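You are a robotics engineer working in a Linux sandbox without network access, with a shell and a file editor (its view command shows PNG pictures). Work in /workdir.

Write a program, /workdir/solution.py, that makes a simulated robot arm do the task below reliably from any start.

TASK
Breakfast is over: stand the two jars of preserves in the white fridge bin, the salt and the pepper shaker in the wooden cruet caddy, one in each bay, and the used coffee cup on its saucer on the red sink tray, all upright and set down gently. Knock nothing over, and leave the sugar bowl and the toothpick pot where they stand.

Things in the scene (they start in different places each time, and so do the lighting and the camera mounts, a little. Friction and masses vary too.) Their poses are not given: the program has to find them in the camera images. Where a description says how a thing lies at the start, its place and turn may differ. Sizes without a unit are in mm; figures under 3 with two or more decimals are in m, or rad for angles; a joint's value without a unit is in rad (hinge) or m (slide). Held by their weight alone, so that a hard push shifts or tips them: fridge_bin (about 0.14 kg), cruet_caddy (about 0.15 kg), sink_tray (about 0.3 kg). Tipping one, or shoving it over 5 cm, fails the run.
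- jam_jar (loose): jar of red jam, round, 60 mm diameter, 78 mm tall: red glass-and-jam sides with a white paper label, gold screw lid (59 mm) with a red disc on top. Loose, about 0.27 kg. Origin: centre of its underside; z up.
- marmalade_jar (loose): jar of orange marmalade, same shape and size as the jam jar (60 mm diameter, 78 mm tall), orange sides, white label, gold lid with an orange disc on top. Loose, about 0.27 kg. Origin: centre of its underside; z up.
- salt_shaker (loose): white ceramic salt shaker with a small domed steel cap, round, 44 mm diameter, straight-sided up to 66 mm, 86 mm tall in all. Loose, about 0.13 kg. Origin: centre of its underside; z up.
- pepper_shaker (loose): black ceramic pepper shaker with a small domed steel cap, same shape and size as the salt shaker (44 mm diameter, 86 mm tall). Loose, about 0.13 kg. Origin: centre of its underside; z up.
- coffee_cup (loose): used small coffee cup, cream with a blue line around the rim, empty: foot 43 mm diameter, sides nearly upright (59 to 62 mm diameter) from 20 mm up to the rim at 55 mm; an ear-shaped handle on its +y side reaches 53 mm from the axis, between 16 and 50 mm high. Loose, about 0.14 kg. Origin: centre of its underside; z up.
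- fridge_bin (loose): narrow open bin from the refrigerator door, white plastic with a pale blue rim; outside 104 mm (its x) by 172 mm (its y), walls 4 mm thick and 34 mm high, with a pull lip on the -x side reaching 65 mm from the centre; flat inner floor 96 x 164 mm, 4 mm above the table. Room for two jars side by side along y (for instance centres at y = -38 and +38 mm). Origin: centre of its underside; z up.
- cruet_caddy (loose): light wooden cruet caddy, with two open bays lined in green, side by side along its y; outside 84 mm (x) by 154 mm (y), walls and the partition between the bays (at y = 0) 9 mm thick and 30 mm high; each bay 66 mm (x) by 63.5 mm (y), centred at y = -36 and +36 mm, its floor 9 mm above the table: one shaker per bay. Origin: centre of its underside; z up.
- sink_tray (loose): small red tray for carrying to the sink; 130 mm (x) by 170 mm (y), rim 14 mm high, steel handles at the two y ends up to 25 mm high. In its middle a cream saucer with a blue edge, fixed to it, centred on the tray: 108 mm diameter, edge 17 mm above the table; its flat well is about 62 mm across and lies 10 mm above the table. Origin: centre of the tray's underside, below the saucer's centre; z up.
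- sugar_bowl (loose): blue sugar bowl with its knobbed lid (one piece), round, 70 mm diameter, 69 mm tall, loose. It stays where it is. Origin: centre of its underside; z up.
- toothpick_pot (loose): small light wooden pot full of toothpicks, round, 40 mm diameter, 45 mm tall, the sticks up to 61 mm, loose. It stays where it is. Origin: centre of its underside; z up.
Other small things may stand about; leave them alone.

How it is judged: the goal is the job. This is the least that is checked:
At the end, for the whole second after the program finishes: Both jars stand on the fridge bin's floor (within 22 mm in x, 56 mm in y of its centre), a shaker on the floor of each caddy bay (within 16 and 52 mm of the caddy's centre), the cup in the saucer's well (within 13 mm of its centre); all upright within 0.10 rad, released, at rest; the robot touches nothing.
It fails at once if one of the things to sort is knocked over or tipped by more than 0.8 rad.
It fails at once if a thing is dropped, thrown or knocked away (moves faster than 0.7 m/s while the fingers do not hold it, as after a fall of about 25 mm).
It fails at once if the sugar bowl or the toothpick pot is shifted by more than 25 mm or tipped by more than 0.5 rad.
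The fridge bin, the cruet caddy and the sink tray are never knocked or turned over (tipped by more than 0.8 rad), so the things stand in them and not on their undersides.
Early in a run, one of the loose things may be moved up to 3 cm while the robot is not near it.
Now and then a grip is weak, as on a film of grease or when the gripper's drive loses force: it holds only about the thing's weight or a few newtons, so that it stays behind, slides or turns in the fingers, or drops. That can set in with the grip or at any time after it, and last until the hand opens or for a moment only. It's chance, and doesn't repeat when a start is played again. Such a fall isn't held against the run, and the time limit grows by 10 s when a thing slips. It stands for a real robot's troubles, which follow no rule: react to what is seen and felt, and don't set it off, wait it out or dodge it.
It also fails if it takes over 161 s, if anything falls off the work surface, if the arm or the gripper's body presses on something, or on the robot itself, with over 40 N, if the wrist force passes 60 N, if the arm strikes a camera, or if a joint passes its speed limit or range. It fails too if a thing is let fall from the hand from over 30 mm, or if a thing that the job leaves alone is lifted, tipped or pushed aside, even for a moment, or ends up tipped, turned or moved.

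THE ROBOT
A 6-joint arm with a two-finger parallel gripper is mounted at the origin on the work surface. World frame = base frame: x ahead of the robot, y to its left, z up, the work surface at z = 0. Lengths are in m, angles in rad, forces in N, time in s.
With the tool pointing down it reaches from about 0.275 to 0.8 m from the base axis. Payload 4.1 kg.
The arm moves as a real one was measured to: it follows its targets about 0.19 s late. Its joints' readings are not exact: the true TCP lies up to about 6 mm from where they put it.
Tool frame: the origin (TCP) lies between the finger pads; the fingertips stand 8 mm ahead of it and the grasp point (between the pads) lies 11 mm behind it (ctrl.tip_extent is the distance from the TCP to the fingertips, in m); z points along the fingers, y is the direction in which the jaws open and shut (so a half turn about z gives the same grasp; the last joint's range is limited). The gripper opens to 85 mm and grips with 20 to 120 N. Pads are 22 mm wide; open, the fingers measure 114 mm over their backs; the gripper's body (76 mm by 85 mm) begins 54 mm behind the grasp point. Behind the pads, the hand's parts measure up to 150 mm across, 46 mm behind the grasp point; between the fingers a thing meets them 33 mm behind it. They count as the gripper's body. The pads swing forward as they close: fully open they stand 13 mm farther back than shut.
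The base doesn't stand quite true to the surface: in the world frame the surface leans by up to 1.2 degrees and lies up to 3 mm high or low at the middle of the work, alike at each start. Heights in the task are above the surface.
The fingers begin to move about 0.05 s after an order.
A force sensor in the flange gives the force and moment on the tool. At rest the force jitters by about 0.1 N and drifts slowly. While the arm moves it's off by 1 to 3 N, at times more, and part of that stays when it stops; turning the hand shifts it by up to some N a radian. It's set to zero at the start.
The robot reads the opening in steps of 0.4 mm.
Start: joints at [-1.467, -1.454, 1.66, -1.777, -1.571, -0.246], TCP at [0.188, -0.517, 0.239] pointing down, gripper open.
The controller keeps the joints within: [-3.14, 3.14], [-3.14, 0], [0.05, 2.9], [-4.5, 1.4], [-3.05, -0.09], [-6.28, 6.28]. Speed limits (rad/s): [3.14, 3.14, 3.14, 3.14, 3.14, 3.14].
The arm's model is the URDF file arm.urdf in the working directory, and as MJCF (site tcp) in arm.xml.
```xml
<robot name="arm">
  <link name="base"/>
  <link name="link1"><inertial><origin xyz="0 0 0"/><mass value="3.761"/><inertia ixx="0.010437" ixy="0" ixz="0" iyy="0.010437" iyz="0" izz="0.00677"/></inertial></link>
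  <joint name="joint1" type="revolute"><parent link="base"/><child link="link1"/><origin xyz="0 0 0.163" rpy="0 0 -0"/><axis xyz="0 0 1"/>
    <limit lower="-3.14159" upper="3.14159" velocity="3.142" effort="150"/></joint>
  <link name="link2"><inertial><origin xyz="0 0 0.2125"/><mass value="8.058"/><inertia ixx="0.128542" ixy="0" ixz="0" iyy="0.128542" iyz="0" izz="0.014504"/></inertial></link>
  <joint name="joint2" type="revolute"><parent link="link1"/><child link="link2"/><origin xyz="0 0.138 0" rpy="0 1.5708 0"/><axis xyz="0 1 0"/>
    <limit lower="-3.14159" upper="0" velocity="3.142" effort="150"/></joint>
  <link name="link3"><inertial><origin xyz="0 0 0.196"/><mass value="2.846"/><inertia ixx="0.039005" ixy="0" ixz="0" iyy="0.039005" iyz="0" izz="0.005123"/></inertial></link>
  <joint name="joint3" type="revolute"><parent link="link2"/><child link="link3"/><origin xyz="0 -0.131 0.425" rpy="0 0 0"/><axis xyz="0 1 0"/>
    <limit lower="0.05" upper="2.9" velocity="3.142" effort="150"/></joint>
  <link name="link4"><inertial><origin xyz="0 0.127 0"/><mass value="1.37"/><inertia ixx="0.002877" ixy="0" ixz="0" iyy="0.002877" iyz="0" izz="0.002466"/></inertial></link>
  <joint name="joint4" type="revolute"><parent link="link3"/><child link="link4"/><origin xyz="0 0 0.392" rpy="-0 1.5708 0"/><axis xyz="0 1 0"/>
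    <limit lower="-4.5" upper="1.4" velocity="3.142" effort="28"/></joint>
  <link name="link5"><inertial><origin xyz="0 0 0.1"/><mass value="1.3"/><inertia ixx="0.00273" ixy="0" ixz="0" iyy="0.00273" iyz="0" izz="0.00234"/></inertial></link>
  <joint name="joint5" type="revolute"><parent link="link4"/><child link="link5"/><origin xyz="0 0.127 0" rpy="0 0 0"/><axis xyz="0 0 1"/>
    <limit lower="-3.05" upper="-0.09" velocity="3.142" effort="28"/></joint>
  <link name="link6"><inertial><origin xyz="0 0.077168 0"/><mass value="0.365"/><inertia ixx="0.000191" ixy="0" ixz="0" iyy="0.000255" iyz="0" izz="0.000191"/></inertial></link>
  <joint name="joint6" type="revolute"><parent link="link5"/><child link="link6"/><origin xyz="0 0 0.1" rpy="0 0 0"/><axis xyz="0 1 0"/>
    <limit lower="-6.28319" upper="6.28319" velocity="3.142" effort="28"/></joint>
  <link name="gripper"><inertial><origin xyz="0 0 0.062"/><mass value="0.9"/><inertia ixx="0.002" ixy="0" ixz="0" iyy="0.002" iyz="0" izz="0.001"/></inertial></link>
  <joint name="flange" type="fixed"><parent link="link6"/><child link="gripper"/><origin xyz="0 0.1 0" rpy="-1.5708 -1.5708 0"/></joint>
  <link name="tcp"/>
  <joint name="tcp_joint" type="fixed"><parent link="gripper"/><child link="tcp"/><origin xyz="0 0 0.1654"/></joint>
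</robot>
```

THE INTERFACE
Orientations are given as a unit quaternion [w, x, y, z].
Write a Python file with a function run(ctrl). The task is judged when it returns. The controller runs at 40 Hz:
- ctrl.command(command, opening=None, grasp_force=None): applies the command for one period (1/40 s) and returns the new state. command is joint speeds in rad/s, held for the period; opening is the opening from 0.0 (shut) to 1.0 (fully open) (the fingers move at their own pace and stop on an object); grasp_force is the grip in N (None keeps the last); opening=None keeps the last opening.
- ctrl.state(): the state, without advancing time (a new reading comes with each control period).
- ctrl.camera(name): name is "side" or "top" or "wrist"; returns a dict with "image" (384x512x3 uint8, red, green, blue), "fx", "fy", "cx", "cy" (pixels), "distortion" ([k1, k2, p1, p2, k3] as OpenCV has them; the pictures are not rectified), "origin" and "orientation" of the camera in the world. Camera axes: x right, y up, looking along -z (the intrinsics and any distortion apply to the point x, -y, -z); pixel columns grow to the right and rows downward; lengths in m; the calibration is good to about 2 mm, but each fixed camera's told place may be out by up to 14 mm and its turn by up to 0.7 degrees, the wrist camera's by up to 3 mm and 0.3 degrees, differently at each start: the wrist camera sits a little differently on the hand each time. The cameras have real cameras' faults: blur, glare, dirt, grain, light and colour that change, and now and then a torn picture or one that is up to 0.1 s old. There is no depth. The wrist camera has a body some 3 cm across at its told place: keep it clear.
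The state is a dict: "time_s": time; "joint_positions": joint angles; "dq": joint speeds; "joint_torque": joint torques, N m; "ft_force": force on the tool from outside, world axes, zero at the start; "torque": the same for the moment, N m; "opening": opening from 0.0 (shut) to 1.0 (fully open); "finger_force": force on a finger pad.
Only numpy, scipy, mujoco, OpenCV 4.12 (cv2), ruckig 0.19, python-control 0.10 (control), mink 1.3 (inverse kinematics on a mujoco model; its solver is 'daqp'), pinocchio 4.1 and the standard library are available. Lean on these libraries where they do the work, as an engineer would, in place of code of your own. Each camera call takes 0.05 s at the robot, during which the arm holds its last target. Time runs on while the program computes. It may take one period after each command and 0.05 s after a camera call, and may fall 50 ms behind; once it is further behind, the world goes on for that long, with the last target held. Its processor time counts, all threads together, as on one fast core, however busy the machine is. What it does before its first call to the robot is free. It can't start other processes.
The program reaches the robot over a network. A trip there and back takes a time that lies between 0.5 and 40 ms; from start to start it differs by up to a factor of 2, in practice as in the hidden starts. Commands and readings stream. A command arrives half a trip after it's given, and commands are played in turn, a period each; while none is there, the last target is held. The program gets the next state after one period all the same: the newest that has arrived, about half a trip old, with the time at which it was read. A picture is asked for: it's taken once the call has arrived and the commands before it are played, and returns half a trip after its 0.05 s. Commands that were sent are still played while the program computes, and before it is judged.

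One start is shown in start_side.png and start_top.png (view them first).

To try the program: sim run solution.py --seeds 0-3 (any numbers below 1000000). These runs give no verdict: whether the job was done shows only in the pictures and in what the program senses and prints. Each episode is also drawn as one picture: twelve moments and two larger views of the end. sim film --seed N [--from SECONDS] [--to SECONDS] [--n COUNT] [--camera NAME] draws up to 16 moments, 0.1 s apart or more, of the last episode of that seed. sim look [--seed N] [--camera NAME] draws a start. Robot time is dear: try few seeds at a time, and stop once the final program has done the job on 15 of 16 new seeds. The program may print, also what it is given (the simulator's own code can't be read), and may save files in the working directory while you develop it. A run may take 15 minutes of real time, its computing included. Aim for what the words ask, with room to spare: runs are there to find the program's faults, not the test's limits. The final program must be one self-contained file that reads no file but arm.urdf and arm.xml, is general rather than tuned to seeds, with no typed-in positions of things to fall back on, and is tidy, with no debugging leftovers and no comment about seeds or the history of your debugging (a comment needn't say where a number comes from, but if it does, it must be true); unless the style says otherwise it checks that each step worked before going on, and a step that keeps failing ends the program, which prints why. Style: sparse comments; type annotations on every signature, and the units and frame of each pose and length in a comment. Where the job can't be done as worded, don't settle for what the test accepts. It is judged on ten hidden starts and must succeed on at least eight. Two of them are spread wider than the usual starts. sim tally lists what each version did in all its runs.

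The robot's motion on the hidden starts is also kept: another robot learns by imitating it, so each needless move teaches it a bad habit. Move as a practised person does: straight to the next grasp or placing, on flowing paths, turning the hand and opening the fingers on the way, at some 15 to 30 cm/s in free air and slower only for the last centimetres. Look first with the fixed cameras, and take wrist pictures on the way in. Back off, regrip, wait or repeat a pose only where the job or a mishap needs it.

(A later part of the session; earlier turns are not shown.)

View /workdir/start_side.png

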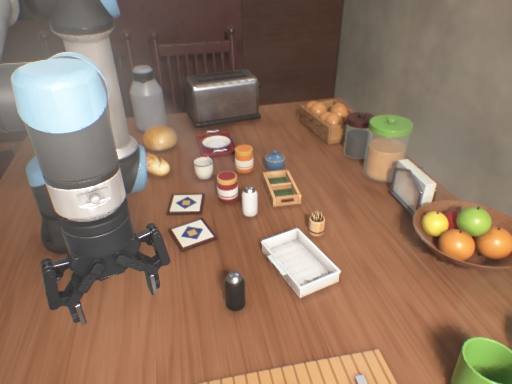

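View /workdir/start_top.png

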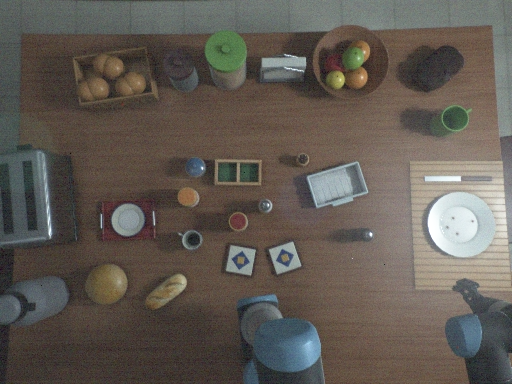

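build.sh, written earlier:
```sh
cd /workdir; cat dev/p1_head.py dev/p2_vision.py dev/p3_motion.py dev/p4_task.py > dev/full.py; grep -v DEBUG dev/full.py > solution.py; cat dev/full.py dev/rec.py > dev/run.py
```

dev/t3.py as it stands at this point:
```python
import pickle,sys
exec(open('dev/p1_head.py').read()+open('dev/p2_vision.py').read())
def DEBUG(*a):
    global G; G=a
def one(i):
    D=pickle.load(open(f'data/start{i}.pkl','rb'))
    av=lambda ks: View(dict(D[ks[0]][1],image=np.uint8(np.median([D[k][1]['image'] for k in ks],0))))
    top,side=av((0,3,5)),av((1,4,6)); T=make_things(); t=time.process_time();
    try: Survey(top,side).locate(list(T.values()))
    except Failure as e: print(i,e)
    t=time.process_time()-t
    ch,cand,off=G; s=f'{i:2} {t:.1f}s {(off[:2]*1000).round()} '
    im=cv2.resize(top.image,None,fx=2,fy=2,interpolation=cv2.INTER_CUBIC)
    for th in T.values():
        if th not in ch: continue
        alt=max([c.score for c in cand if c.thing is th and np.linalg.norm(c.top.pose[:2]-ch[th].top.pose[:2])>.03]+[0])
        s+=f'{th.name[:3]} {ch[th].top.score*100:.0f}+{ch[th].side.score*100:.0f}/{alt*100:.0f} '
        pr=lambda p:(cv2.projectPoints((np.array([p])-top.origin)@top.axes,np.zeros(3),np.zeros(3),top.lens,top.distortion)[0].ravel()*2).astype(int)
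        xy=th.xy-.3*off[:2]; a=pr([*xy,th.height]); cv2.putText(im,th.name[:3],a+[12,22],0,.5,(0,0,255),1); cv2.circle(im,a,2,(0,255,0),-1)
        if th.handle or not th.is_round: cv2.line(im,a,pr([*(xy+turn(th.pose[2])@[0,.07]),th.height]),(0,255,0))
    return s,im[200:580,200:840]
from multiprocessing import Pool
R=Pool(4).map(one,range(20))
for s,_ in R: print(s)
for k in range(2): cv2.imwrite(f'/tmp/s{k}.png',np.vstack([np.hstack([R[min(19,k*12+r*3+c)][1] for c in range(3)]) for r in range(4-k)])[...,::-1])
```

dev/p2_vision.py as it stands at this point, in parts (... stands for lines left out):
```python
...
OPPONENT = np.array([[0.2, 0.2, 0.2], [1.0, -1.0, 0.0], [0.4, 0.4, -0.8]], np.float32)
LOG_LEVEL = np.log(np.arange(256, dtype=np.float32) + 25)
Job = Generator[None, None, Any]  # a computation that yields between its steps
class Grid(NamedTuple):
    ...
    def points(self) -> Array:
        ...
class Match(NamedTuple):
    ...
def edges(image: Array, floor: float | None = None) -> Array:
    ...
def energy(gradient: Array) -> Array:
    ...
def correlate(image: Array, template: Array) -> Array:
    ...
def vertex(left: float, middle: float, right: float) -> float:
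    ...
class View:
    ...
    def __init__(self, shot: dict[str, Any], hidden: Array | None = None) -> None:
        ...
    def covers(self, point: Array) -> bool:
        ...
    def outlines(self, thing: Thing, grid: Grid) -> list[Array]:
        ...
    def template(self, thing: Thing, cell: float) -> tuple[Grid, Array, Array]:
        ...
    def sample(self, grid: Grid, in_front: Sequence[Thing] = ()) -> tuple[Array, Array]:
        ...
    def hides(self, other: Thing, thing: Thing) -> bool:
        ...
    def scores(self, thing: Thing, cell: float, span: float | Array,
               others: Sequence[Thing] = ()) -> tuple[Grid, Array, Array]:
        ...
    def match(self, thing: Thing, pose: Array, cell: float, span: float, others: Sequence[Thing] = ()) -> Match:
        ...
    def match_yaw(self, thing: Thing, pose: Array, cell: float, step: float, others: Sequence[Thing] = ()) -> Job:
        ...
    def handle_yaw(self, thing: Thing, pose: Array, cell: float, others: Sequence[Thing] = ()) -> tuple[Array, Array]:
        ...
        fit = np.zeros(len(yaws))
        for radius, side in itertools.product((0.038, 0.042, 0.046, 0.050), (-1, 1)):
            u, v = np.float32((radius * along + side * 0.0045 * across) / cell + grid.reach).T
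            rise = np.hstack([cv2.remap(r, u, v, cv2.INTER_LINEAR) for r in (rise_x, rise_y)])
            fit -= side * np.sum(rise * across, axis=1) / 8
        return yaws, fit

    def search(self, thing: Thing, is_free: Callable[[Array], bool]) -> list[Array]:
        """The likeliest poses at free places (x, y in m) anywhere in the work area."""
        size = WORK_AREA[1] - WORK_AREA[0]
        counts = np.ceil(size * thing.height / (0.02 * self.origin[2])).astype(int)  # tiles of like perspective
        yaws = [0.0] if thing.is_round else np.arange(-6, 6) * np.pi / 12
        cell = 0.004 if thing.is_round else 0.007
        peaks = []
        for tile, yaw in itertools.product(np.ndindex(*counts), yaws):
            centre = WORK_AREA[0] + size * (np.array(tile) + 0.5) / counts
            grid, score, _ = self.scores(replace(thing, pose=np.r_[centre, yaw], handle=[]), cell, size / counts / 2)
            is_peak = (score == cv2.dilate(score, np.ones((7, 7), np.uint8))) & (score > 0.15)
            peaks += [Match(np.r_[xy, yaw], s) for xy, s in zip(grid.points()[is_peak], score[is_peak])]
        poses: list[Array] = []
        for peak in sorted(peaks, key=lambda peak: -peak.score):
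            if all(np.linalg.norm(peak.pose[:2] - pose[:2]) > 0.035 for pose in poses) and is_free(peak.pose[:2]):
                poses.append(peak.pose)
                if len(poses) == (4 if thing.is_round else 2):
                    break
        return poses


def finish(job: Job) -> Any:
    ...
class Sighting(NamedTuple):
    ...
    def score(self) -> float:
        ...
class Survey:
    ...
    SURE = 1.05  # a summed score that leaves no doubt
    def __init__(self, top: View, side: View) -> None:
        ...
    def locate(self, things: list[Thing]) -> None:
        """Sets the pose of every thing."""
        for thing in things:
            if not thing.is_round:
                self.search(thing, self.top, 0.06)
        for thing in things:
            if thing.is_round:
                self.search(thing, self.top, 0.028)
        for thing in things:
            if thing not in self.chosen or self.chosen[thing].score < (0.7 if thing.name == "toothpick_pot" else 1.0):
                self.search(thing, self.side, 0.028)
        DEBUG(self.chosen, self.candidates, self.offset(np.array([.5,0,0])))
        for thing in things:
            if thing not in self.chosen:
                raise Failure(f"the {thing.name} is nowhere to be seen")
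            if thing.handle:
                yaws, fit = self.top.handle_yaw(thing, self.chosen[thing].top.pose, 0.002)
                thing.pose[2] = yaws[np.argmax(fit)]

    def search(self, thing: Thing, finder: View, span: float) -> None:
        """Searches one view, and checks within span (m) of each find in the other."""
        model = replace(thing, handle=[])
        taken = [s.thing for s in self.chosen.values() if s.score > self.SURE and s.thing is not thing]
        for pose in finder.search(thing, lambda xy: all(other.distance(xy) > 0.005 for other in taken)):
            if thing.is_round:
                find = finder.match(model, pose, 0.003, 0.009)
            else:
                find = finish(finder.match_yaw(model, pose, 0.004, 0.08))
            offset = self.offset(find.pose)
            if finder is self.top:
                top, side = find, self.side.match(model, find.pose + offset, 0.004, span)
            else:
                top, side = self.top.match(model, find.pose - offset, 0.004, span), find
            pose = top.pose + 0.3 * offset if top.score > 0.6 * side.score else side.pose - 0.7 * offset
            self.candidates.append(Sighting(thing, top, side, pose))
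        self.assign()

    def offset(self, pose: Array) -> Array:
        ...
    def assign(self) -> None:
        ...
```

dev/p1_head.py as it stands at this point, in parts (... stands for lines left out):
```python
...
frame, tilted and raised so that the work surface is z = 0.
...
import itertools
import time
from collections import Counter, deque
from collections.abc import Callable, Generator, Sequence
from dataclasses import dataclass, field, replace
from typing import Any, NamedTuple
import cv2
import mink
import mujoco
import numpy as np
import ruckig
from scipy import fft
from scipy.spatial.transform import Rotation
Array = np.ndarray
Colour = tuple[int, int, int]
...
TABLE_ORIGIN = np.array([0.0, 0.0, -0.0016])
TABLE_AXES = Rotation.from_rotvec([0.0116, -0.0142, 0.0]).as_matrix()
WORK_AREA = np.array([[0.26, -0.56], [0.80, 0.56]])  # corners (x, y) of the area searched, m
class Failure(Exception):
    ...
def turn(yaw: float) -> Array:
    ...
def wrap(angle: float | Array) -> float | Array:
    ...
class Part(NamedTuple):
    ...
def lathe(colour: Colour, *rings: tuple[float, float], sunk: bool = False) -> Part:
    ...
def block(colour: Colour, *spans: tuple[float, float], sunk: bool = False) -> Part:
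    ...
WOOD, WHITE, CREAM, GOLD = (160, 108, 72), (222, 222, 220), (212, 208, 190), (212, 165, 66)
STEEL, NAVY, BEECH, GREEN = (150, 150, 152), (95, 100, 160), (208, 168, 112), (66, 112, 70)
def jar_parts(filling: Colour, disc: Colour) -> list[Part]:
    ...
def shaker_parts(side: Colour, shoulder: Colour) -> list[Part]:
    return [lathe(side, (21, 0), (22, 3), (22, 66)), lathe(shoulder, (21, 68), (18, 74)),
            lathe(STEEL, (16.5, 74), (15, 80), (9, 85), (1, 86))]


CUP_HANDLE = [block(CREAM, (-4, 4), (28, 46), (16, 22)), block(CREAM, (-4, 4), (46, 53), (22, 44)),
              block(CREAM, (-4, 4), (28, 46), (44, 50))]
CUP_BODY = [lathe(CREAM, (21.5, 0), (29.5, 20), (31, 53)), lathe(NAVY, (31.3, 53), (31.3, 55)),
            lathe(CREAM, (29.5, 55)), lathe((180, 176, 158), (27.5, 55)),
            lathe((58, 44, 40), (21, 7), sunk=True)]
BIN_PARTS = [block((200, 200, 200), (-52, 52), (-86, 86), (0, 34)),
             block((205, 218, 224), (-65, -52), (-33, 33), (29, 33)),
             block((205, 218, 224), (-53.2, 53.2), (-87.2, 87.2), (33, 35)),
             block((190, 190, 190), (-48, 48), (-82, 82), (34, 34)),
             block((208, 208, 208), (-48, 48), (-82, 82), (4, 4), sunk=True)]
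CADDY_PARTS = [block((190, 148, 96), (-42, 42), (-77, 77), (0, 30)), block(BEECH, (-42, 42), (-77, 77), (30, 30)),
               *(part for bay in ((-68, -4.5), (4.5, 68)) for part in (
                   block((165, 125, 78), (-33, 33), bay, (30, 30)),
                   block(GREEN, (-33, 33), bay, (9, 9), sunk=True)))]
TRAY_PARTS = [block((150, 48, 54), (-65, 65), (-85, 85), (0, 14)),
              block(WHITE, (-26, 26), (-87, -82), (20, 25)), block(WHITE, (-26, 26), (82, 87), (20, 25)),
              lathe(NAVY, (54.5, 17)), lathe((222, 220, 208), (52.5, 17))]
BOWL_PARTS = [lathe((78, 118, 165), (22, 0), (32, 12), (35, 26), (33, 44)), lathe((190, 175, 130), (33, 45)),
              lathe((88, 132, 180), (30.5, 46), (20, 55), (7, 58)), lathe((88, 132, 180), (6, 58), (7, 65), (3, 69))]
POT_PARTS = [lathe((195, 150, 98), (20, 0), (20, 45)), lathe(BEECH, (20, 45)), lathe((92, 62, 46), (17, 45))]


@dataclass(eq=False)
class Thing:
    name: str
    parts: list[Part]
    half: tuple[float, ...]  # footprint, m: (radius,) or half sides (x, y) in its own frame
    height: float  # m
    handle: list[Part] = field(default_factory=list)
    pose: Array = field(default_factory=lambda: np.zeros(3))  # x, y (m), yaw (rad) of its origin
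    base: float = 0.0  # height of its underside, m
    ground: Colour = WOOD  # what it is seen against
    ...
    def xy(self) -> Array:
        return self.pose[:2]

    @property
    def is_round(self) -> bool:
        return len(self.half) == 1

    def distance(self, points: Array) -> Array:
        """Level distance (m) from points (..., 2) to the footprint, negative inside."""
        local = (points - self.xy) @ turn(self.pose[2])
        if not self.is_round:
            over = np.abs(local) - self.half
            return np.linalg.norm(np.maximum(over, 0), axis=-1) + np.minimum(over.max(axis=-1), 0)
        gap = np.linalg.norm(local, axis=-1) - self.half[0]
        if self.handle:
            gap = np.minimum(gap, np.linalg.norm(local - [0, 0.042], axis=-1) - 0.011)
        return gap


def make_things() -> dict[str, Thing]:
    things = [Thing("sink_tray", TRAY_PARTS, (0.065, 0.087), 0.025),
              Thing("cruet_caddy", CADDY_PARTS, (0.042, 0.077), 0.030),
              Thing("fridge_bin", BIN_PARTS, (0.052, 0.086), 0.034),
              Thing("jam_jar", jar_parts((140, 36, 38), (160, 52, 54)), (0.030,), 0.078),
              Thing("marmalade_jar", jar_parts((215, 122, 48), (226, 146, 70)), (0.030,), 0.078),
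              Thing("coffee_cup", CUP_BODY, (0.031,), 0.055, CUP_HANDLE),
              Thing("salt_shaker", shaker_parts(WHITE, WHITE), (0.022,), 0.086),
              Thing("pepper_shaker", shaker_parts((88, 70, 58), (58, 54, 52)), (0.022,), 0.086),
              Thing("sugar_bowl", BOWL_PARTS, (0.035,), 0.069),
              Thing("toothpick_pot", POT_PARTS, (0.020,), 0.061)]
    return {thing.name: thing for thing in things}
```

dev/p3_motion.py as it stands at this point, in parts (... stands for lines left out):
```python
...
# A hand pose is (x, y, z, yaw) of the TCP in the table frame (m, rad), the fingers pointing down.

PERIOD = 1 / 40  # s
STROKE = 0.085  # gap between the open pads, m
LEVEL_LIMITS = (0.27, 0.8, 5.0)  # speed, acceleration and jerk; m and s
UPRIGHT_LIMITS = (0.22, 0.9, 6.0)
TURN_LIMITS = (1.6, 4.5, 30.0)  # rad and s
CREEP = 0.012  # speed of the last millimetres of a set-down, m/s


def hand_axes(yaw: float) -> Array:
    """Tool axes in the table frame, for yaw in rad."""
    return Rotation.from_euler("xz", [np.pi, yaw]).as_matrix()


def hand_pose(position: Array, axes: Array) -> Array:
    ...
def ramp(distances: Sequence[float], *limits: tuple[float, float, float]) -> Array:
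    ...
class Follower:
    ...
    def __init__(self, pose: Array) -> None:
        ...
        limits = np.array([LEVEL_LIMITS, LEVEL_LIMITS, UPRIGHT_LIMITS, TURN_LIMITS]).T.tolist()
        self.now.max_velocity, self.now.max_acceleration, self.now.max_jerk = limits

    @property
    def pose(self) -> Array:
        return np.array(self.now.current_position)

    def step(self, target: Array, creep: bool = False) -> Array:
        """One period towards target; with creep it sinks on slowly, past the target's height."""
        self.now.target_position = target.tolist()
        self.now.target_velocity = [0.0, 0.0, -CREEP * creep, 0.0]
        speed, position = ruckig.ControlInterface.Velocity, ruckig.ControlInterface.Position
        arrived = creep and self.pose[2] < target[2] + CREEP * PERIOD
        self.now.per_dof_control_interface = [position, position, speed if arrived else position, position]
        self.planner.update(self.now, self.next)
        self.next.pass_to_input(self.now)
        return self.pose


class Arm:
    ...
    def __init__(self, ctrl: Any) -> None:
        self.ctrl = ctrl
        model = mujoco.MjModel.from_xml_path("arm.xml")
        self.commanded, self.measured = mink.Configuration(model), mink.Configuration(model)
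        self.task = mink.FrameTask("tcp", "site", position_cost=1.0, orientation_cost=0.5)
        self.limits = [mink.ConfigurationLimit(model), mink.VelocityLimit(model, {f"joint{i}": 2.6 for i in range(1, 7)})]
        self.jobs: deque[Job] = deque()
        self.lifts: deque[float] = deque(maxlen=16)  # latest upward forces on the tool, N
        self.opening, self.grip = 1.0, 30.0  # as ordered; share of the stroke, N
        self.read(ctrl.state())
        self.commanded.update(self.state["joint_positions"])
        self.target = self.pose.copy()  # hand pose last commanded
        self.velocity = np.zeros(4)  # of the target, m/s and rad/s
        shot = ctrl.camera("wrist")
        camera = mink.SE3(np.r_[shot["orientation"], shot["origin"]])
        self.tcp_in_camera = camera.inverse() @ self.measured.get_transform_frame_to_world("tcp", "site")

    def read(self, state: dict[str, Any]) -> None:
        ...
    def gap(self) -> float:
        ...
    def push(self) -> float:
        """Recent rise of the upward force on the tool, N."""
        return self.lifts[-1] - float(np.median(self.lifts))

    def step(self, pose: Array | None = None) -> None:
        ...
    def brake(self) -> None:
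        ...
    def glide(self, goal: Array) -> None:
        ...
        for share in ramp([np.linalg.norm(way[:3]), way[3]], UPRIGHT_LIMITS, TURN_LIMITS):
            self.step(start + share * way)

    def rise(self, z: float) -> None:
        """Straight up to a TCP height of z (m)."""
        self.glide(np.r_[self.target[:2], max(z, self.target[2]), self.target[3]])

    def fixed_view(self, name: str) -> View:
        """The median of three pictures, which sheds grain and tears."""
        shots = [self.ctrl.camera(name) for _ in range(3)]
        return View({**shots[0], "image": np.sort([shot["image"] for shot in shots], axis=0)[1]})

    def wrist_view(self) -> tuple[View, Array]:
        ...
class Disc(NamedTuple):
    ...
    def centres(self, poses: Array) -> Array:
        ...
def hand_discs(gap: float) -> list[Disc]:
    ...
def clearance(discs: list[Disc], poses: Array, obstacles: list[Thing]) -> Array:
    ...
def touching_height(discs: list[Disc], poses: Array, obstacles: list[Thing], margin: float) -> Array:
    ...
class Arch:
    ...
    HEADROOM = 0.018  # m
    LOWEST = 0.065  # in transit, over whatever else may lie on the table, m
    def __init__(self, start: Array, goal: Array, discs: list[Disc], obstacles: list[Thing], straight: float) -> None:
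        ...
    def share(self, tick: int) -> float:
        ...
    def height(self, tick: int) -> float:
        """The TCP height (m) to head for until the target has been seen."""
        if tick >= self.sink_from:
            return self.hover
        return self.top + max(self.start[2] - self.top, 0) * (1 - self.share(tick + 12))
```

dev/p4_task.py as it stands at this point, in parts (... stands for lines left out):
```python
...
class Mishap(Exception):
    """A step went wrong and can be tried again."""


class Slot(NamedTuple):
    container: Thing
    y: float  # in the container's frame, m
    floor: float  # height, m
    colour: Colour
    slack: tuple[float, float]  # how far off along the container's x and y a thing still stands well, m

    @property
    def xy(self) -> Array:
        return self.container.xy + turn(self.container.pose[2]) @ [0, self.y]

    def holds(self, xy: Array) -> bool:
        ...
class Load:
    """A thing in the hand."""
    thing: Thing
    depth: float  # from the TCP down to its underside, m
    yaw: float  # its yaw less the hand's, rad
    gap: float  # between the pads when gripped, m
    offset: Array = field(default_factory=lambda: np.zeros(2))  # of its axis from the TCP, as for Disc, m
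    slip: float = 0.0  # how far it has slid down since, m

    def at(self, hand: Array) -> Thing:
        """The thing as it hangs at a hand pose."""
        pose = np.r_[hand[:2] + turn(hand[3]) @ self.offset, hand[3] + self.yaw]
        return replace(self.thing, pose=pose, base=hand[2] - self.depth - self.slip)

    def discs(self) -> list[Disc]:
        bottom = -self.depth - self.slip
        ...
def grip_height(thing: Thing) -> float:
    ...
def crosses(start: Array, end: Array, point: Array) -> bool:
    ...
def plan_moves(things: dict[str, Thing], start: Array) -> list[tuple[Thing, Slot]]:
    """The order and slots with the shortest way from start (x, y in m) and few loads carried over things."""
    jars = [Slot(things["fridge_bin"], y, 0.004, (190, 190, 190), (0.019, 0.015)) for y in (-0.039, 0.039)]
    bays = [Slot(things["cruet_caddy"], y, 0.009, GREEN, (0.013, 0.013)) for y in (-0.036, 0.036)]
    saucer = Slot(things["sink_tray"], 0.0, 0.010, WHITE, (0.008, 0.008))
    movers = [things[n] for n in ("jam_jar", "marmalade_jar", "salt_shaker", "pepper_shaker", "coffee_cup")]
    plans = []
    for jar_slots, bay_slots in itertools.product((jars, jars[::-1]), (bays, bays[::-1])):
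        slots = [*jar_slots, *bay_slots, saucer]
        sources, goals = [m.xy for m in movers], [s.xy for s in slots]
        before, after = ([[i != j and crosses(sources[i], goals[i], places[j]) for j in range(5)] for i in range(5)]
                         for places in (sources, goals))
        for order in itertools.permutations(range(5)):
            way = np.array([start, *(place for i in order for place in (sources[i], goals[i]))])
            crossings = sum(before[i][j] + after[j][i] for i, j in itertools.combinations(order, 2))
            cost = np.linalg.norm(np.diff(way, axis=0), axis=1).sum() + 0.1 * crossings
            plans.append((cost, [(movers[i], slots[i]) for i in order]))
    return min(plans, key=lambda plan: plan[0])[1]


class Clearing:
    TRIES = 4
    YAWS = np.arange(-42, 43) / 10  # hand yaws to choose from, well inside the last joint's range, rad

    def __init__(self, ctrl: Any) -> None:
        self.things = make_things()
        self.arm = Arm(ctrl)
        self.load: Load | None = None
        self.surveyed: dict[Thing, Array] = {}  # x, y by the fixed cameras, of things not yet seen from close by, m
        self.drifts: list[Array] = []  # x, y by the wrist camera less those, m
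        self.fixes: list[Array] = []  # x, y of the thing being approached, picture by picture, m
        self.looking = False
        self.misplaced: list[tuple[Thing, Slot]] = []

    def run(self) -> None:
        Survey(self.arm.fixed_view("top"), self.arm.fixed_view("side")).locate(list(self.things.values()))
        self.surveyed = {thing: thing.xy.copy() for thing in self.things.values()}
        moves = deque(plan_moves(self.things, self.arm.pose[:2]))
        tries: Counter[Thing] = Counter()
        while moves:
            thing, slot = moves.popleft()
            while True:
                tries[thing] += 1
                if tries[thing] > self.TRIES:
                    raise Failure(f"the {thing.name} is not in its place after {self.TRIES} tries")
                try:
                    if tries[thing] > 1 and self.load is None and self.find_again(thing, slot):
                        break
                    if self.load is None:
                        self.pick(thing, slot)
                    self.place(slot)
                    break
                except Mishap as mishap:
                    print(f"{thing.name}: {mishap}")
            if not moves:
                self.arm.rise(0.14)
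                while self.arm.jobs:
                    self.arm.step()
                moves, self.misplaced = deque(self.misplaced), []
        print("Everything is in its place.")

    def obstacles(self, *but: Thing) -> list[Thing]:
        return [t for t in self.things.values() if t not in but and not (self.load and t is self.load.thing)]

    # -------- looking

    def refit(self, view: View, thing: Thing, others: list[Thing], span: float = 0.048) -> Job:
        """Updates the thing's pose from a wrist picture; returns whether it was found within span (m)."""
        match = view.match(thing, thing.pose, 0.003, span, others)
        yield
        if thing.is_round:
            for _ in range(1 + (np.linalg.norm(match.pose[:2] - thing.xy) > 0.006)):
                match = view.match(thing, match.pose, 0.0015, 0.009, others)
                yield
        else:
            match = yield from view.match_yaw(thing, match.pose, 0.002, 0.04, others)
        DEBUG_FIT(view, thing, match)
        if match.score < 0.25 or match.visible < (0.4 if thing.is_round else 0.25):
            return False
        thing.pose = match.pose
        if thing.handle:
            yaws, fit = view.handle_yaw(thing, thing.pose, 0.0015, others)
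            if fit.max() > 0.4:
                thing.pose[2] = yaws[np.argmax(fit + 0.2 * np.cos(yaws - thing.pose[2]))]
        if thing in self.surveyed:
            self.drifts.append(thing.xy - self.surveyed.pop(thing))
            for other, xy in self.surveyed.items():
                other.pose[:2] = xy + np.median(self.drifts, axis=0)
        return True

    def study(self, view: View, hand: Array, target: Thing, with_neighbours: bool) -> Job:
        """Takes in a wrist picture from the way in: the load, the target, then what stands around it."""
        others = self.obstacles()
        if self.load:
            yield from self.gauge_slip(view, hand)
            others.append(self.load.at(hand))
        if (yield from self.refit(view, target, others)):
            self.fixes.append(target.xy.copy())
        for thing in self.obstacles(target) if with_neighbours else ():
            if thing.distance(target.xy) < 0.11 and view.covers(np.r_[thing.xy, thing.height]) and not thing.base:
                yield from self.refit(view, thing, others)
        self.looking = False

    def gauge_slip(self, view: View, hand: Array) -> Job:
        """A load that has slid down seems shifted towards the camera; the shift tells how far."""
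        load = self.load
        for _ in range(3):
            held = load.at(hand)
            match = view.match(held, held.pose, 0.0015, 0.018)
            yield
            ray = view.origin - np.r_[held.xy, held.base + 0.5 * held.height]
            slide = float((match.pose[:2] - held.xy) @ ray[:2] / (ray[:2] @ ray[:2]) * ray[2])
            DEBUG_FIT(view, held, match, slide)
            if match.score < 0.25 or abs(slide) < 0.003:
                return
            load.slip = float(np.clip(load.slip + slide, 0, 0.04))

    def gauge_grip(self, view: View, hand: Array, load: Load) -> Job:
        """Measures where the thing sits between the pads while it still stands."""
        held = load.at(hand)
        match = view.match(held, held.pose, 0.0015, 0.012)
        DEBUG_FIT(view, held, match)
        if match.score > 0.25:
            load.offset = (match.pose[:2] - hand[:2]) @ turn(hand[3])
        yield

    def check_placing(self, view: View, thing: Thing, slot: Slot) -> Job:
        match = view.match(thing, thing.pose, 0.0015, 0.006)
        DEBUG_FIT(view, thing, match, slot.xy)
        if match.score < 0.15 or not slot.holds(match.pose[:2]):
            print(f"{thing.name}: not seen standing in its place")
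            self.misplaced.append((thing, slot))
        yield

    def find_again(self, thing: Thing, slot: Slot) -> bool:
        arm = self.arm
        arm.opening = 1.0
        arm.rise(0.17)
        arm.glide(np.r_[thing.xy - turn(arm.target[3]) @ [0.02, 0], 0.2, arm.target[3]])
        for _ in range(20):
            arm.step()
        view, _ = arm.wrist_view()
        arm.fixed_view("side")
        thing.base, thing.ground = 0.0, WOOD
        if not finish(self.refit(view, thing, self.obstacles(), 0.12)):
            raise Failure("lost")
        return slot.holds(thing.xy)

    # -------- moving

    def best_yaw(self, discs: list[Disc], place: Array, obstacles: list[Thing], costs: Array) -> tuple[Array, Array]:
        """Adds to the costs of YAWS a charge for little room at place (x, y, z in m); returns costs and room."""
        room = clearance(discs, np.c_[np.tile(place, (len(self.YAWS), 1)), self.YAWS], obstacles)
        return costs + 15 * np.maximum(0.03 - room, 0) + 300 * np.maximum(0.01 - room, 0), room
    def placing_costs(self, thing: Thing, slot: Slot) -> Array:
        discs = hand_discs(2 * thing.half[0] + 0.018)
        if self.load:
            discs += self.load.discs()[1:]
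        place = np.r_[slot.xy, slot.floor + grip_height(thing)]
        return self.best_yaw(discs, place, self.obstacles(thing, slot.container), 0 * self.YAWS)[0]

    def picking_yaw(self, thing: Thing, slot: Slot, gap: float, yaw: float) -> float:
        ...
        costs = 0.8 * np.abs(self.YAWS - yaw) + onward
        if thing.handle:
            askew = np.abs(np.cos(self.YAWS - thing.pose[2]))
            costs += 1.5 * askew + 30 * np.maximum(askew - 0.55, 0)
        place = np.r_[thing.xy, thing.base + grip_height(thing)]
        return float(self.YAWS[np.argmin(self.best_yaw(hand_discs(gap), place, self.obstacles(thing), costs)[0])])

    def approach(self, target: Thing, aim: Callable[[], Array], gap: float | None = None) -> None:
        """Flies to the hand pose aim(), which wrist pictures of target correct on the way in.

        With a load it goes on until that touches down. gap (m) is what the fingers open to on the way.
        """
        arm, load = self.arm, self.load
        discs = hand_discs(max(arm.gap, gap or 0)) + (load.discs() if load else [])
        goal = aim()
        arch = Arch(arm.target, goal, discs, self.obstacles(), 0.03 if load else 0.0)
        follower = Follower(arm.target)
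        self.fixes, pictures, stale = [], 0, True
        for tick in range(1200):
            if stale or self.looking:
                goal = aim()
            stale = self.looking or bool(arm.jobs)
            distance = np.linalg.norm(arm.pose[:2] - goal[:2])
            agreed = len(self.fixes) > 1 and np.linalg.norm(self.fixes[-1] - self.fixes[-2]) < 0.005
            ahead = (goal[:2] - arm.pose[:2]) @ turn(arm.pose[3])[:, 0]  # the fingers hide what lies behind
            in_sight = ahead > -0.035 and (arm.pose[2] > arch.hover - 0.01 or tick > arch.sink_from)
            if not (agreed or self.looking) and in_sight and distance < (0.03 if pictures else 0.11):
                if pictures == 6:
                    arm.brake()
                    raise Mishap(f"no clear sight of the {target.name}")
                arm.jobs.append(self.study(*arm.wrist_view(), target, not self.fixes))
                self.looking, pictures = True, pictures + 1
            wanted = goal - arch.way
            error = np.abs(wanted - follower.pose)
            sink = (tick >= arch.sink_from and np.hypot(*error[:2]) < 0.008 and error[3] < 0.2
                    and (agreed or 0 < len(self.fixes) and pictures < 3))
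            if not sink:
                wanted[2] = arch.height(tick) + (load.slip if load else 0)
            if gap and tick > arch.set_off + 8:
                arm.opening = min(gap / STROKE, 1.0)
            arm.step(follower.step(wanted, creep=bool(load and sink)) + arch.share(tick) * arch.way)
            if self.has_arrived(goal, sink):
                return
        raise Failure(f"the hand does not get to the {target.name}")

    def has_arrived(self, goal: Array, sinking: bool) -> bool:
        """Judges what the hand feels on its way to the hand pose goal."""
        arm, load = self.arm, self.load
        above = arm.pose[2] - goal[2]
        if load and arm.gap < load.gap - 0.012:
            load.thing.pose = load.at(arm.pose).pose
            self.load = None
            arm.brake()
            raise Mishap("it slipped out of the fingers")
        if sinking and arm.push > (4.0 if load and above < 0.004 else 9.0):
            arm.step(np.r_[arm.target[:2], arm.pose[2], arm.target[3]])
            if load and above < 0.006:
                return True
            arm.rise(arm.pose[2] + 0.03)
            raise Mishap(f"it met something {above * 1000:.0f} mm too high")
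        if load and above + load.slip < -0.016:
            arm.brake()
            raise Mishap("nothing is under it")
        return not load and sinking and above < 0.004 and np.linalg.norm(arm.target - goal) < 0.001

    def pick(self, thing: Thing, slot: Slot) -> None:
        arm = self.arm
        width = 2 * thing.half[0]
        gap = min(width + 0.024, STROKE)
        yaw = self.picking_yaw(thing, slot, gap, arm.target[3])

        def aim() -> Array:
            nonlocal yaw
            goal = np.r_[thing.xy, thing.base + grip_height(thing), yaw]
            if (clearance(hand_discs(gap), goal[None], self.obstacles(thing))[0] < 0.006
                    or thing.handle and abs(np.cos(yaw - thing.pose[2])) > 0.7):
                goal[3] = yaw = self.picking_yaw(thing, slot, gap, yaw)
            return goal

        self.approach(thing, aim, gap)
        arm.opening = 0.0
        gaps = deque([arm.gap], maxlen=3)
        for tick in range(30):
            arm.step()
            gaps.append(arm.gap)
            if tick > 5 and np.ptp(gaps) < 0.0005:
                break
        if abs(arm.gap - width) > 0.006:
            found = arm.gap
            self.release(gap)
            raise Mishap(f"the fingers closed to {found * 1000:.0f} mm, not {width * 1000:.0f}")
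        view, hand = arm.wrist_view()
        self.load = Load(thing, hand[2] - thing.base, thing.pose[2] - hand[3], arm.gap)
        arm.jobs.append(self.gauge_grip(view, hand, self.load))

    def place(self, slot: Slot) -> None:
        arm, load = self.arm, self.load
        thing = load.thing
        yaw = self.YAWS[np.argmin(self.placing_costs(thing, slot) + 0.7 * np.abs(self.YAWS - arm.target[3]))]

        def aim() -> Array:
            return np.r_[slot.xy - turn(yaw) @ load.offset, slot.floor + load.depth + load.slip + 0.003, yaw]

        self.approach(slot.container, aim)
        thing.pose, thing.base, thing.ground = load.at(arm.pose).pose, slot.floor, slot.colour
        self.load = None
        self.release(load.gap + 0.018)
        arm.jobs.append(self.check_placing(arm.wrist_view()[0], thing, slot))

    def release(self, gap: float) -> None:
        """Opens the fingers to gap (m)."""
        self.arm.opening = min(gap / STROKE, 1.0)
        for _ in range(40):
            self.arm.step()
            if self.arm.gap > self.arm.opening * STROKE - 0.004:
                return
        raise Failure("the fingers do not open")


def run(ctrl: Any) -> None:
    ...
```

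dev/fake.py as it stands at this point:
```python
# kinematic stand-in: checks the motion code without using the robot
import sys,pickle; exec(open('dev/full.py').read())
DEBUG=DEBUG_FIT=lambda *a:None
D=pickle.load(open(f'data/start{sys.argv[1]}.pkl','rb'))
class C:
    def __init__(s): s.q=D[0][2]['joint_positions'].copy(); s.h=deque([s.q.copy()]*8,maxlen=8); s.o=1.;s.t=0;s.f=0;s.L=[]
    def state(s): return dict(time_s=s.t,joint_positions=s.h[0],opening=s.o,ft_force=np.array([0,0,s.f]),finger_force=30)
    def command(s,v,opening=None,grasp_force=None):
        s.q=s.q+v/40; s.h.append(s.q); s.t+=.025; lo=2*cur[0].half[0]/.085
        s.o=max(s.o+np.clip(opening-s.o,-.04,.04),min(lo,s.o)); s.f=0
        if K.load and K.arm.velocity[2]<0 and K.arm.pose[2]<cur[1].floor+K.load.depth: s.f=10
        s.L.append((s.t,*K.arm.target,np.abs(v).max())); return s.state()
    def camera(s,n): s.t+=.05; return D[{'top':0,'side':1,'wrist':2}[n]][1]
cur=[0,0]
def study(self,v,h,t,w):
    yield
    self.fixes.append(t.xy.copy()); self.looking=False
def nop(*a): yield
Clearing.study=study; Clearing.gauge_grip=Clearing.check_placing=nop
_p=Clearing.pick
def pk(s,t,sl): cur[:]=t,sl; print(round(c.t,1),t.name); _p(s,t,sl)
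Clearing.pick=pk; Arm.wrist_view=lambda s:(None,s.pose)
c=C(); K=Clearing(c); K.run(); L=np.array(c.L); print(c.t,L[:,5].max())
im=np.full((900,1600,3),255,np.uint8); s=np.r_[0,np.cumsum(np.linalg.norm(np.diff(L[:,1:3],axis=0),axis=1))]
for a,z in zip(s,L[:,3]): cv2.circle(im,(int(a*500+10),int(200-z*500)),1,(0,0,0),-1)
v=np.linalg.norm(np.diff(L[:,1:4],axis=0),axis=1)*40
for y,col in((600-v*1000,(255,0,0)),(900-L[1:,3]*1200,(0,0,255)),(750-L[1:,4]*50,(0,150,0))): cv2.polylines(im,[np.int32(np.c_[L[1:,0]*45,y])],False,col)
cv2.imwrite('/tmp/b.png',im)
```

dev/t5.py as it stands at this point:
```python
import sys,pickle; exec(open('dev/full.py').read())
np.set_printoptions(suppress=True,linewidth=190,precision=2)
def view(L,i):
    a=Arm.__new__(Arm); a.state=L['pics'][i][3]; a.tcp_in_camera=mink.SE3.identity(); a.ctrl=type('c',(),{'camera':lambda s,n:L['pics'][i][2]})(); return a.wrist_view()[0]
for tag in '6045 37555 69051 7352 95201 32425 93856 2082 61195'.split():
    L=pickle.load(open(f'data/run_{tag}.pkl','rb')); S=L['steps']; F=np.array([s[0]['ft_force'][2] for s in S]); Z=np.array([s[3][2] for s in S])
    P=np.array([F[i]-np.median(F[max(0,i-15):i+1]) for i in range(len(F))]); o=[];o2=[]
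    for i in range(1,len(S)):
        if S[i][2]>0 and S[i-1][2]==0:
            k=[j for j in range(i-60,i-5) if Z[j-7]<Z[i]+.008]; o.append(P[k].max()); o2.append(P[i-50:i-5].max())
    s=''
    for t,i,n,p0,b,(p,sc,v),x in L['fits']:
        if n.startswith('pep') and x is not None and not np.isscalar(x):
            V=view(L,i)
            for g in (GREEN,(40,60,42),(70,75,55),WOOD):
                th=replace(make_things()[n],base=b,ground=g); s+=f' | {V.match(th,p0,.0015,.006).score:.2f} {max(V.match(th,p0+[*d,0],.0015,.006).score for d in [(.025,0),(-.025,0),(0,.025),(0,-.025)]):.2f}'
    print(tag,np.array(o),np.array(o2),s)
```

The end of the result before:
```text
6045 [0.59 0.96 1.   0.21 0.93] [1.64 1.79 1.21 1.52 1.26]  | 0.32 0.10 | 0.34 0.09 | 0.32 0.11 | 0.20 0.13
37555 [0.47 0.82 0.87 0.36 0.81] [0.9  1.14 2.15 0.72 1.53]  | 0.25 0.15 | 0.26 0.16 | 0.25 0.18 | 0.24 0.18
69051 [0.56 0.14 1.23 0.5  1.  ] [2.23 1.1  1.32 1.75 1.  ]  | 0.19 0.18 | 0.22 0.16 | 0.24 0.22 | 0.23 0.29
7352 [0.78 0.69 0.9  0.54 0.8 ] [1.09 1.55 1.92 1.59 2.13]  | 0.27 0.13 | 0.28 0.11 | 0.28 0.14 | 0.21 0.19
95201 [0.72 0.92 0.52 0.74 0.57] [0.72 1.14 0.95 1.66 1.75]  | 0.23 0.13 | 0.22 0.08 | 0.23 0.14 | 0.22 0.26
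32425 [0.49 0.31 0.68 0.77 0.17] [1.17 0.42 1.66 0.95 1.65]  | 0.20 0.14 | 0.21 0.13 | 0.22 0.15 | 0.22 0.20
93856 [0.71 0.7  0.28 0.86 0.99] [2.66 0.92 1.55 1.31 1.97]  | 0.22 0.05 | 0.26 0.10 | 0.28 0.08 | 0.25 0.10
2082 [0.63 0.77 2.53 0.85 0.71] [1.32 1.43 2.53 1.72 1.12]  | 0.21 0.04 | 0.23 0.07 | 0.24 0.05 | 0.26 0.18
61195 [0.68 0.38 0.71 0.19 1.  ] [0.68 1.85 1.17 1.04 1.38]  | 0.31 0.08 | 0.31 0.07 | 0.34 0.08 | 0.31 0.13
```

```bash
cd /workdir; python - <<'E'
exec(open('dev/ed.py').read())
f='dev/p2_vision.py'
sub(f,'''    def search(self, thing: Thing, finder: View, span: float) -> None:
        """Searches one view, and checks within span (m) of each find in the other."""
        model = replace(thing, handle=[])
        taken = [s.thing for s in self.chosen.values() if s.score > self.SURE and s.thing is not thing]
        for pose in finder.search(thing, lambda xy: all(other.distance(xy) > 0.005 for other in taken)):
''','''    def search(self, thing: Thing, finder: View, span: float, taken: Sequence[Thing] = ()) -> None:
        """Searches one view, and checks within span (m) of each find in the other."""
        model = replace(thing, handle=[])
        sure = [s.thing for s in self.chosen.values() if s.score > self.SURE and s.thing is not thing]
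        for pose in finder.search(thing, [*taken, *sure]):
''','''    def search(self, thing: Thing, is_free: Callable[[Array], bool]) -> list[Array]:
        """The likeliest poses at free places (x, y in m) anywhere in the work area."""''','''    def search(self, thing: Thing, taken: Sequence[Thing]) -> list[Array]:
        """The likeliest poses (x, y in m, yaw in rad) in the work area, outside the taken footprints."""''',
'''            if all(np.linalg.norm(peak.pose[:2] - pose[:2]) > 0.035 for pose in poses) and is_free(peak.pose[:2]):
''','''            xy = peak.pose[:2]
            if all(np.linalg.norm(xy - p[:2]) > 0.035 for p in poses) and all(t.distance(xy) > 0.005 for t in taken):
''','''            if thing not in self.chosen:
                raise Failure(f"the {thing.name} is nowhere to be seen")
            if thing.handle:
''','''            if thing not in self.chosen:
                raise Failure(f"the {thing.name} is nowhere to be seen")
            if thing.handle:
''')
sub('dev/p1_head.py',"    handle: list[Part] = field(default_factory=list)\n","    handle: list[Part] = field(default_factory=list)\n    floor: float = 0.0  # height at which things stand in it, m\n    lining: Colour = WOOD\n",
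'(0.065, 0.087), 0.025)','(0.065, 0.087), 0.025, floor=0.007, lining=WHITE)','(0.042, 0.077), 0.030)','(0.042, 0.077), 0.030, floor=0.009, lining=GREEN)','(0.052, 0.086), 0.034)','(0.052, 0.086), 0.034, floor=0.004, lining=(190, 190, 190))',
"def make_things() -> dict[str, Thing]:\n","def make_things() -> dict[str, Thing]:\n    # The cup is felt to touch down some 3 mm below the nominal 10 mm of the saucer's well.\n",
'''    def distance(self''','''    def stand_in(self, container: "Thing | None") -> None:
        self.base, self.ground = (container.floor, container.lining) if container else (0.0, WOOD)

    def distance(self''')
f='dev/p3_motion.py'
sub(f,"CREEP = 0.012  # speed of the last millimetres of a set-down, m/s\n","GRIP, FIRM_GRIP = 25.0, 60.0  # N\n",
'''creep: bool = False) -> Array:
        """One period towards target; with creep it sinks on slowly, past the target's height."""''','''creep: float = 0.0) -> Array:
        """One period towards a hand pose; it sinks on past that pose's height at creep (m/s)."""''',
"-CREEP * creep","-creep","target[2] + CREEP * PERIOD","target[2] + creep * PERIOD","= 1.0, 30.0","= 1.0, GRIP",
'''        if tick >= self.sink_from:
            return self.hover
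''','''        if tick >= self.sink_from:
            left = (1 - self.share(tick)) * np.linalg.norm(self.way[:2])
            return self.hover + (self.top - self.hover) * min(left / 0.05, 1)
''','''        """Recent rise of the upward force on the tool, N."""
        return self.lifts[-1] - float(np.median(self.lifts))
''','''        """Recent rise of the upward force on the tool, N; a lone reading counts for less."""
        return max(self.lifts[-1] - 2.0, min(self.lifts[-1], self.lifts[-2])) - float(np.median(self.lifts))
''','''    def fixed_view(''','''    def settle(self) -> None:
        """Waits until the hand has caught up with its target and the vision jobs are done."""
        for _ in range(80):
            if not self.jobs and np.linalg.norm(self.pose[:3] - self.target[:3]) < 0.005:
                return
            self.step()

    def fixed_view(''')
f='dev/p4_task.py'
sub(f,"    floor: float  # height, m\n    colour: Colour\n","","y, 0.004, (190, 190, 190), (","y, (","y, 0.009, GREEN, (","y, (","0.0, 0.010, WHITE, (","0.0, (",
"    slip: float = 0.0  # how far it has slid down since, m\n","    slip: float = 0.0  # how far it has slid down since, m\n    insecure: bool = False  # the grip has been felt or seen to give\n",
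"        self.misplaced: list[tuple[Thing, Slot]] = []\n","        self.doubtful: list[tuple[Thing, Slot]] = []\n        self.tries: Counter[Thing] = Counter()\n        self.home = self.arm.target  # a hand pose clear of both fixed cameras' views\n",
"span: float = 0.048","span: float = 0.054")
between(f,"        moves = deque(plan","    def obstacles",'''        for thing, slot in plan_moves(self.things, self.arm.pose[:2]):
            self.move(thing, slot)
        while True:
            self.arm.rise(0.125)
            while self.arm.jobs:
                self.arm.step()
            if not self.doubtful:
                break
            self.move(*self.doubtful.pop(), in_doubt=True)
        print("Everything is in its place.")

    def move(self, thing: Thing, slot: Slot, in_doubt: bool = False) -> None:
        """Brings a thing to its slot; after a mishap it looks where things are and tries again."""
        while self.tries[thing] < self.TRIES:
            self.tries[thing] += 1
            try:
                if in_doubt:
                    self.find_again(slot.container if self.load else thing)
                    if not self.load and thing.base and slot.holds(thing.xy):
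                        return
                if not self.load:
                    self.pick(thing, slot)
                self.place(slot)
                return
            except Mishap as mishap:
                print(f"{thing.name}: {mishap}")
                in_doubt = True
        raise Failure(f"the {thing.name} is not in its place after {self.TRIES} tries")

''')
sub(f,'''            load.slip = float(np.clip(load.slip + slide, 0, 0.04))
''','''            load.slip = float(np.clip(load.slip + slide, 0, 0.04))
            if not load.slip:
                return
            load.insecure = True
''','''        load = self.load
        for _ in range(3):
            held''','''        for _ in range(3):
            held''',"def gauge_slip(self, view: View, hand: Array)","def gauge_slip(self, view: View, hand: Array, load: Load)",
'''            yield from self.gauge_slip(view, hand)
            others.append(self.load.at(hand))
''','''            yield from self.gauge_slip(view, hand, load)
            others.append(load.at(hand))
''',"        if self.load:\n            yield from","        if load := self.load:\n            yield from",
"match = view.match(thing, thing.pose, 0.0015, 0.006)","match = view.match(thing, thing.pose, 0.003, 0.009)","match.score < 0.15 or","match.score < 0.2 or","self.misplaced.append","self.doubtful.append",
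"slot.floor + grip_height","slot.container.floor + grip_height")
between(f,"    def find_again","    # -------- moving",'''    def find_again(self, thing: Thing) -> None:
        """Looks for a thing from above its last known place, and failing that with the fixed cameras."""
        arm, last = self.arm, replace(thing, pose=thing.pose.copy())
        arm.jobs, self.looking = deque(arm.jobs), False
        if not self.load:
            arm.opening = 1.0
        arm.rise(max(0.15, arm.target[2]) if self.load else 0.125)
        arm.glide(np.r_[last.xy - turn(arm.target[3]) @ [0.05, 0], 0.19, arm.target[3]])
        arm.settle()
        view, hand = arm.wrist_view()
        others = self.obstacles(thing) + ([self.load.at(hand)] if self.load else [])
        thing.stand_in(None)
        guesses = [(pose, None) for pose in view.search(thing, self.obstacles(thing))]
        if thing.is_round:
            guesses += [(np.r_[box.xy + turn(box.pose[2]) @ [0, y], 0], box) for y in (-0.035, 0.035)
                        for box in self.obstacles() if box.floor and box.distance(last.xy) < 0.15]
        finds = []
        for pose, box in guesses:
            model = replace(thing, handle=[])
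            model.stand_in(box)
            match = view.match(model, view.match(model, pose, 0.003, 0.04, others).pose, 0.003, 0.009, others)
            if match.visible > 0.5 and (box is None or box.distance(match.pose[:2]) < -0.01):
                finds.append((match, box))
        match, box = max(finds, key=lambda find: find[0].score, default=(Match(last.pose, 0.0), None))
        DEBUG_FIT(view, thing, match)
        if match.score > 0.36:
            thing.pose = np.r_[match.pose[:2], last.pose[2] if thing.is_round else match.pose[2]]
            thing.stand_in(box)
            finish(self.refit(view, thing, others, 0.012))
        else:
            arm.glide(self.home)
            arm.settle()
            survey = Survey(arm.fixed_view("top"), arm.fixed_view("side"))
            for finder in (survey.top, survey.side):
                survey.search(thing, finder, 0.05, self.obstacles(thing))
            if thing not in survey.chosen or survey.chosen[thing].score < 0.8:
                raise Failure(f"the {thing.name} is not seen standing anywhere; it may have fallen over")
        if not thing.is_round:  # a half turn looks the same, but would swap the slots
            thing.pose[2] = last.pose[2] + wrap(2 * (thing.pose[2] - last.pose[2])) / 2

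''')
sub(f,'''        arm.jobs, self.looking = deque(arm.jobs), False
''','''        self.surveyed.pop(thing, None)
''',"arm.rise(max(0.15, arm.target[2]) if self.load else 0.125)","arm.rise(0.18 if self.load else 0.125)")
between(f,"    def approach(","    def pick(",'''    def approach(self, target: Thing, aim: Callable[[], Array], gap: float | None = None) -> None:
        """Flies to the hand pose aim(), which wrist pictures of target correct on the way in.

        With a load it goes on until that touches down. gap (m) is what the fingers open to on the way.
        """
        arm, load = self.arm, self.load
        discs = hand_discs(max(arm.gap, gap or 0)) + (load.discs() if load else [])
        arch = Arch(arm.target, aim(), discs, self.obstacles(), 0.04 if load else 0.0)
        follower = Follower(arm.target)
        self.fixes, pictures, next_look = [], 0, 0
        for tick in range(1200):
            goal = aim()
            agreed = len(self.fixes) > 1 and np.linalg.norm(self.fixes[-1] - self.fixes[-2]) < 0.005
            ahead, aside = (goal[:2] - arm.pose[:2]) @ turn(arm.pose[3])
            in_sight = (ahead > -0.045 and np.hypot(ahead, aside) < (0.035 if pictures else 0.11)
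                        and (arm.pose[2] > arch.hover - 0.01 or tick > arch.sink_from))
            if in_sight and tick >= next_look and not (agreed or self.looking):
                if pictures == 5:
                    arm.brake()
                    raise Mishap(f"no clear sight of the {target.name}")
                arm.jobs.append(self.study(*arm.wrist_view(), target, not self.fixes))
                self.looking, pictures, next_look = True, pictures + 1, tick + 5
            wanted = goal - arch.way
            error = np.abs(wanted - follower.pose)
            sinking = (tick >= arch.sink_from and np.hypot(*error[:2]) < 0.008 and error[3] < 0.2
                       and (agreed or len(self.fixes) > 0 and pictures < 3))
            creep = 0.0
            if not sinking:
                wanted[2] = arch.height(tick) + (max(load.slip, 0.012 * load.insecure) if load else 0)
            elif load:
                wanted[2] += load.leeway
                creep = 0.022 if load.insecure else 0.012
            if gap and tick > arch.set_off + 8:
                arm.opening = min(gap / STROKE, 1.0)
            arm.step(follower.step(wanted, creep) + arch.share(tick) * arch.way)
            if load:
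                self.mind_grip(load, sinking)
            if sinking and (self.has_landed(load, goal) if load else self.has_arrived(goal)):
                return
        raise Failure(f"the hand does not get to the {target.name}")

    def mind_grip(self, load: Load, sinking: bool) -> None:
        """Grips harder if the load starts to go, and notices when it is gone."""
        arm = self.arm
        if arm.gap < load.gap - 0.012:
            load.thing.pose = load.at(arm.pose).pose
            self.load, arm.opening, arm.grip = None, arm.state["opening"], GRIP
            arm.brake()
            raise Mishap("it slipped out of the fingers")
        if arm.state["finger_force"] < 0.75 * GRIP and not load.insecure:
            print(f"{load.thing.name}: the grip feels weak")
            load.insecure = True
        arm.grip = FIRM_GRIP if load.insecure and not sinking else GRIP

    def has_arrived(self, goal: Array) -> bool:
        """Whether the empty hand has come down to the hand pose goal."""
        arm = self.arm
        if arm.push > 7.0:
            arm.step(np.r_[arm.target[:2], arm.pose[2], arm.target[3]])
            raise Mishap("the fingers met something")
        return arm.pose[2] - goal[2] < 0.004 and np.linalg.norm(arm.target - goal) < 0.001

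    def has_landed(self, load: Load, goal: Array) -> bool:
        """Whether the load stands on the floor, which it is expected to meet at the hand pose goal."""
        arm = self.arm
        above = arm.pose[2] - goal[2]
        if above + load.slip < -0.007:  # too weak a grip lets it slide up in the fingers unfelt
            return True
        if arm.push < (2.0 if above < load.leeway + 0.001 else 6.0):
            return False
        arm.step(np.r_[arm.target[:2], arm.pose[2], arm.target[3]])
        if above > 0.010:
            bottom = goal[2] - load.depth - load.slip
            finish(self.gauge_slip(*arm.wrist_view(), load))
            if load.at(arm.pose).base > bottom + 0.010:
                raise Mishap(f"it met something {above * 1000:.0f} mm above the floor")
        return True

''')
sub(f,'''    def at(self, hand''','''    @property
    def leeway(self) -> float:
        """How far above the expected touch-down the hand is already creeping, m."""
        return 0.02 if self.insecure else 0.004

    def at(self, hand''',
"slot.floor + load.depth + load.slip + 0.003, yaw]","slot.container.floor + load.depth + load.slip, yaw]",
'''        thing.pose, thing.base, thing.ground = load.at(arm.pose).pose, slot.floor, slot.colour
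        self.load = None
''','''        thing.pose = load.at(arm.pose).pose
        thing.stand_in(slot.container)
        self.load, arm.grip = None, GRIP
''')
between(f,"        self.approach(thing, aim, gap)","    def place(",'''        self.approach(thing, aim, gap)
        self.close()
        if abs(arm.gap - width) < 0.006 and arm.state["finger_force"] < 0.7 * GRIP:
            print(f"{thing.name}: the grip feels weak, gripping afresh")
            self.release(gap)
            self.close()
        if abs(arm.gap - width) > 0.006:
            found = arm.gap
            self.release(gap)
            raise Mishap(f"the fingers closed to {found * 1000:.0f} mm, not {width * 1000:.0f}")
        view, hand = arm.wrist_view()
        self.load = Load(thing, hand[2] - thing.base, thing.pose[2] - hand[3], arm.gap)
        arm.jobs.append(self.gauge_grip(view, hand, self.load))

''')
sub(f,'''    def release(self''','''    def close(self) -> None:
        """Shuts the fingers until they stop."""
        self.arm.opening = 0.0
        gaps: deque[float] = deque(maxlen=3)
        for tick in range(40):
            self.arm.step()
            gaps.append(self.arm.gap)
            if tick > 5 and np.ptp(gaps) < 0.0005:
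                return

    def release(self''',
'''        yaw = self.picking_yaw(thing, slot, gap, arm.target[3])

        def aim() -> Array:
            nonlocal yaw
            goal = np.r_[thing.xy, thing.base + grip_height(thing), yaw]
''','''        yaw = self.picking_yaw(thing, slot, gap, arm.target[3])

        def aim() -> Array:
            nonlocal yaw
            goal = np.r_[thing.xy, thing.base + grip_height(thing), yaw]
''')
sub('dev/fake.py',"cur[1].floor","cur[1].container.floor")
sub('dev/t5.py',"for g in (GREEN,(40,60,42),(70,75,55),WOOD)","for g in (GREEN,(40,60,42))",".0015,.006",".003,.009","n.startswith('pep') and","n[:3] in ('pep',) and")
E
sh dev/build.sh; python dev/fake.py 1 | tail -2; python dev/t5.py
```

```text
Everything is in its place.
27.474999999999508 1.1898239088443021
6045 [0.59 0.96 1.   0.21 0.93] [1.64 1.79 1.21 1.52 1.26]  | 0.28 0.13 | 0.32 0.18
37555 [0.47 0.82 0.87 0.36 0.81] [0.9  1.14 2.15 0.72 1.53]  | 0.30 0.16 | 0.32 0.18
69051 [0.56 0.14 1.23 0.5  1.  ] [2.23 1.1  1.32 1.75 1.  ]  | 0.18 0.13 | 0.21 0.10
7352 [0.78 0.69 0.9  0.54 0.8 ] [1.09 1.55 1.92 1.59 2.13]  | 0.32 0.16 | 0.34 0.10
95201 [0.72 0.92 0.52 0.74 0.57] [0.72 1.14 0.95 1.66 1.75]  | 0.20 0.13 | 0.18 0.12
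32425 [0.49 0.31 0.68 0.77 0.17] [1.17 0.42 1.66 0.95 1.65]  | 0.24 0.16 | 0.27 0.12
93856 [0.71 0.7  0.28 0.86 0.99] [2.66 0.92 1.55 1.31 1.97]  | 0.22 0.06 | 0.26 0.14
2082 [0.63 0.77 2.53 0.85 0.71] [1.32 1.43 2.53 1.72 1.12]  | 0.30 0.07 | 0.33 0.13
61195 [0.68 0.38 0.71 0.19 1.  ] [0.68 1.85 1.17 1.04 1.38]  | 0.35 0.06 | 0.37 0.07
```

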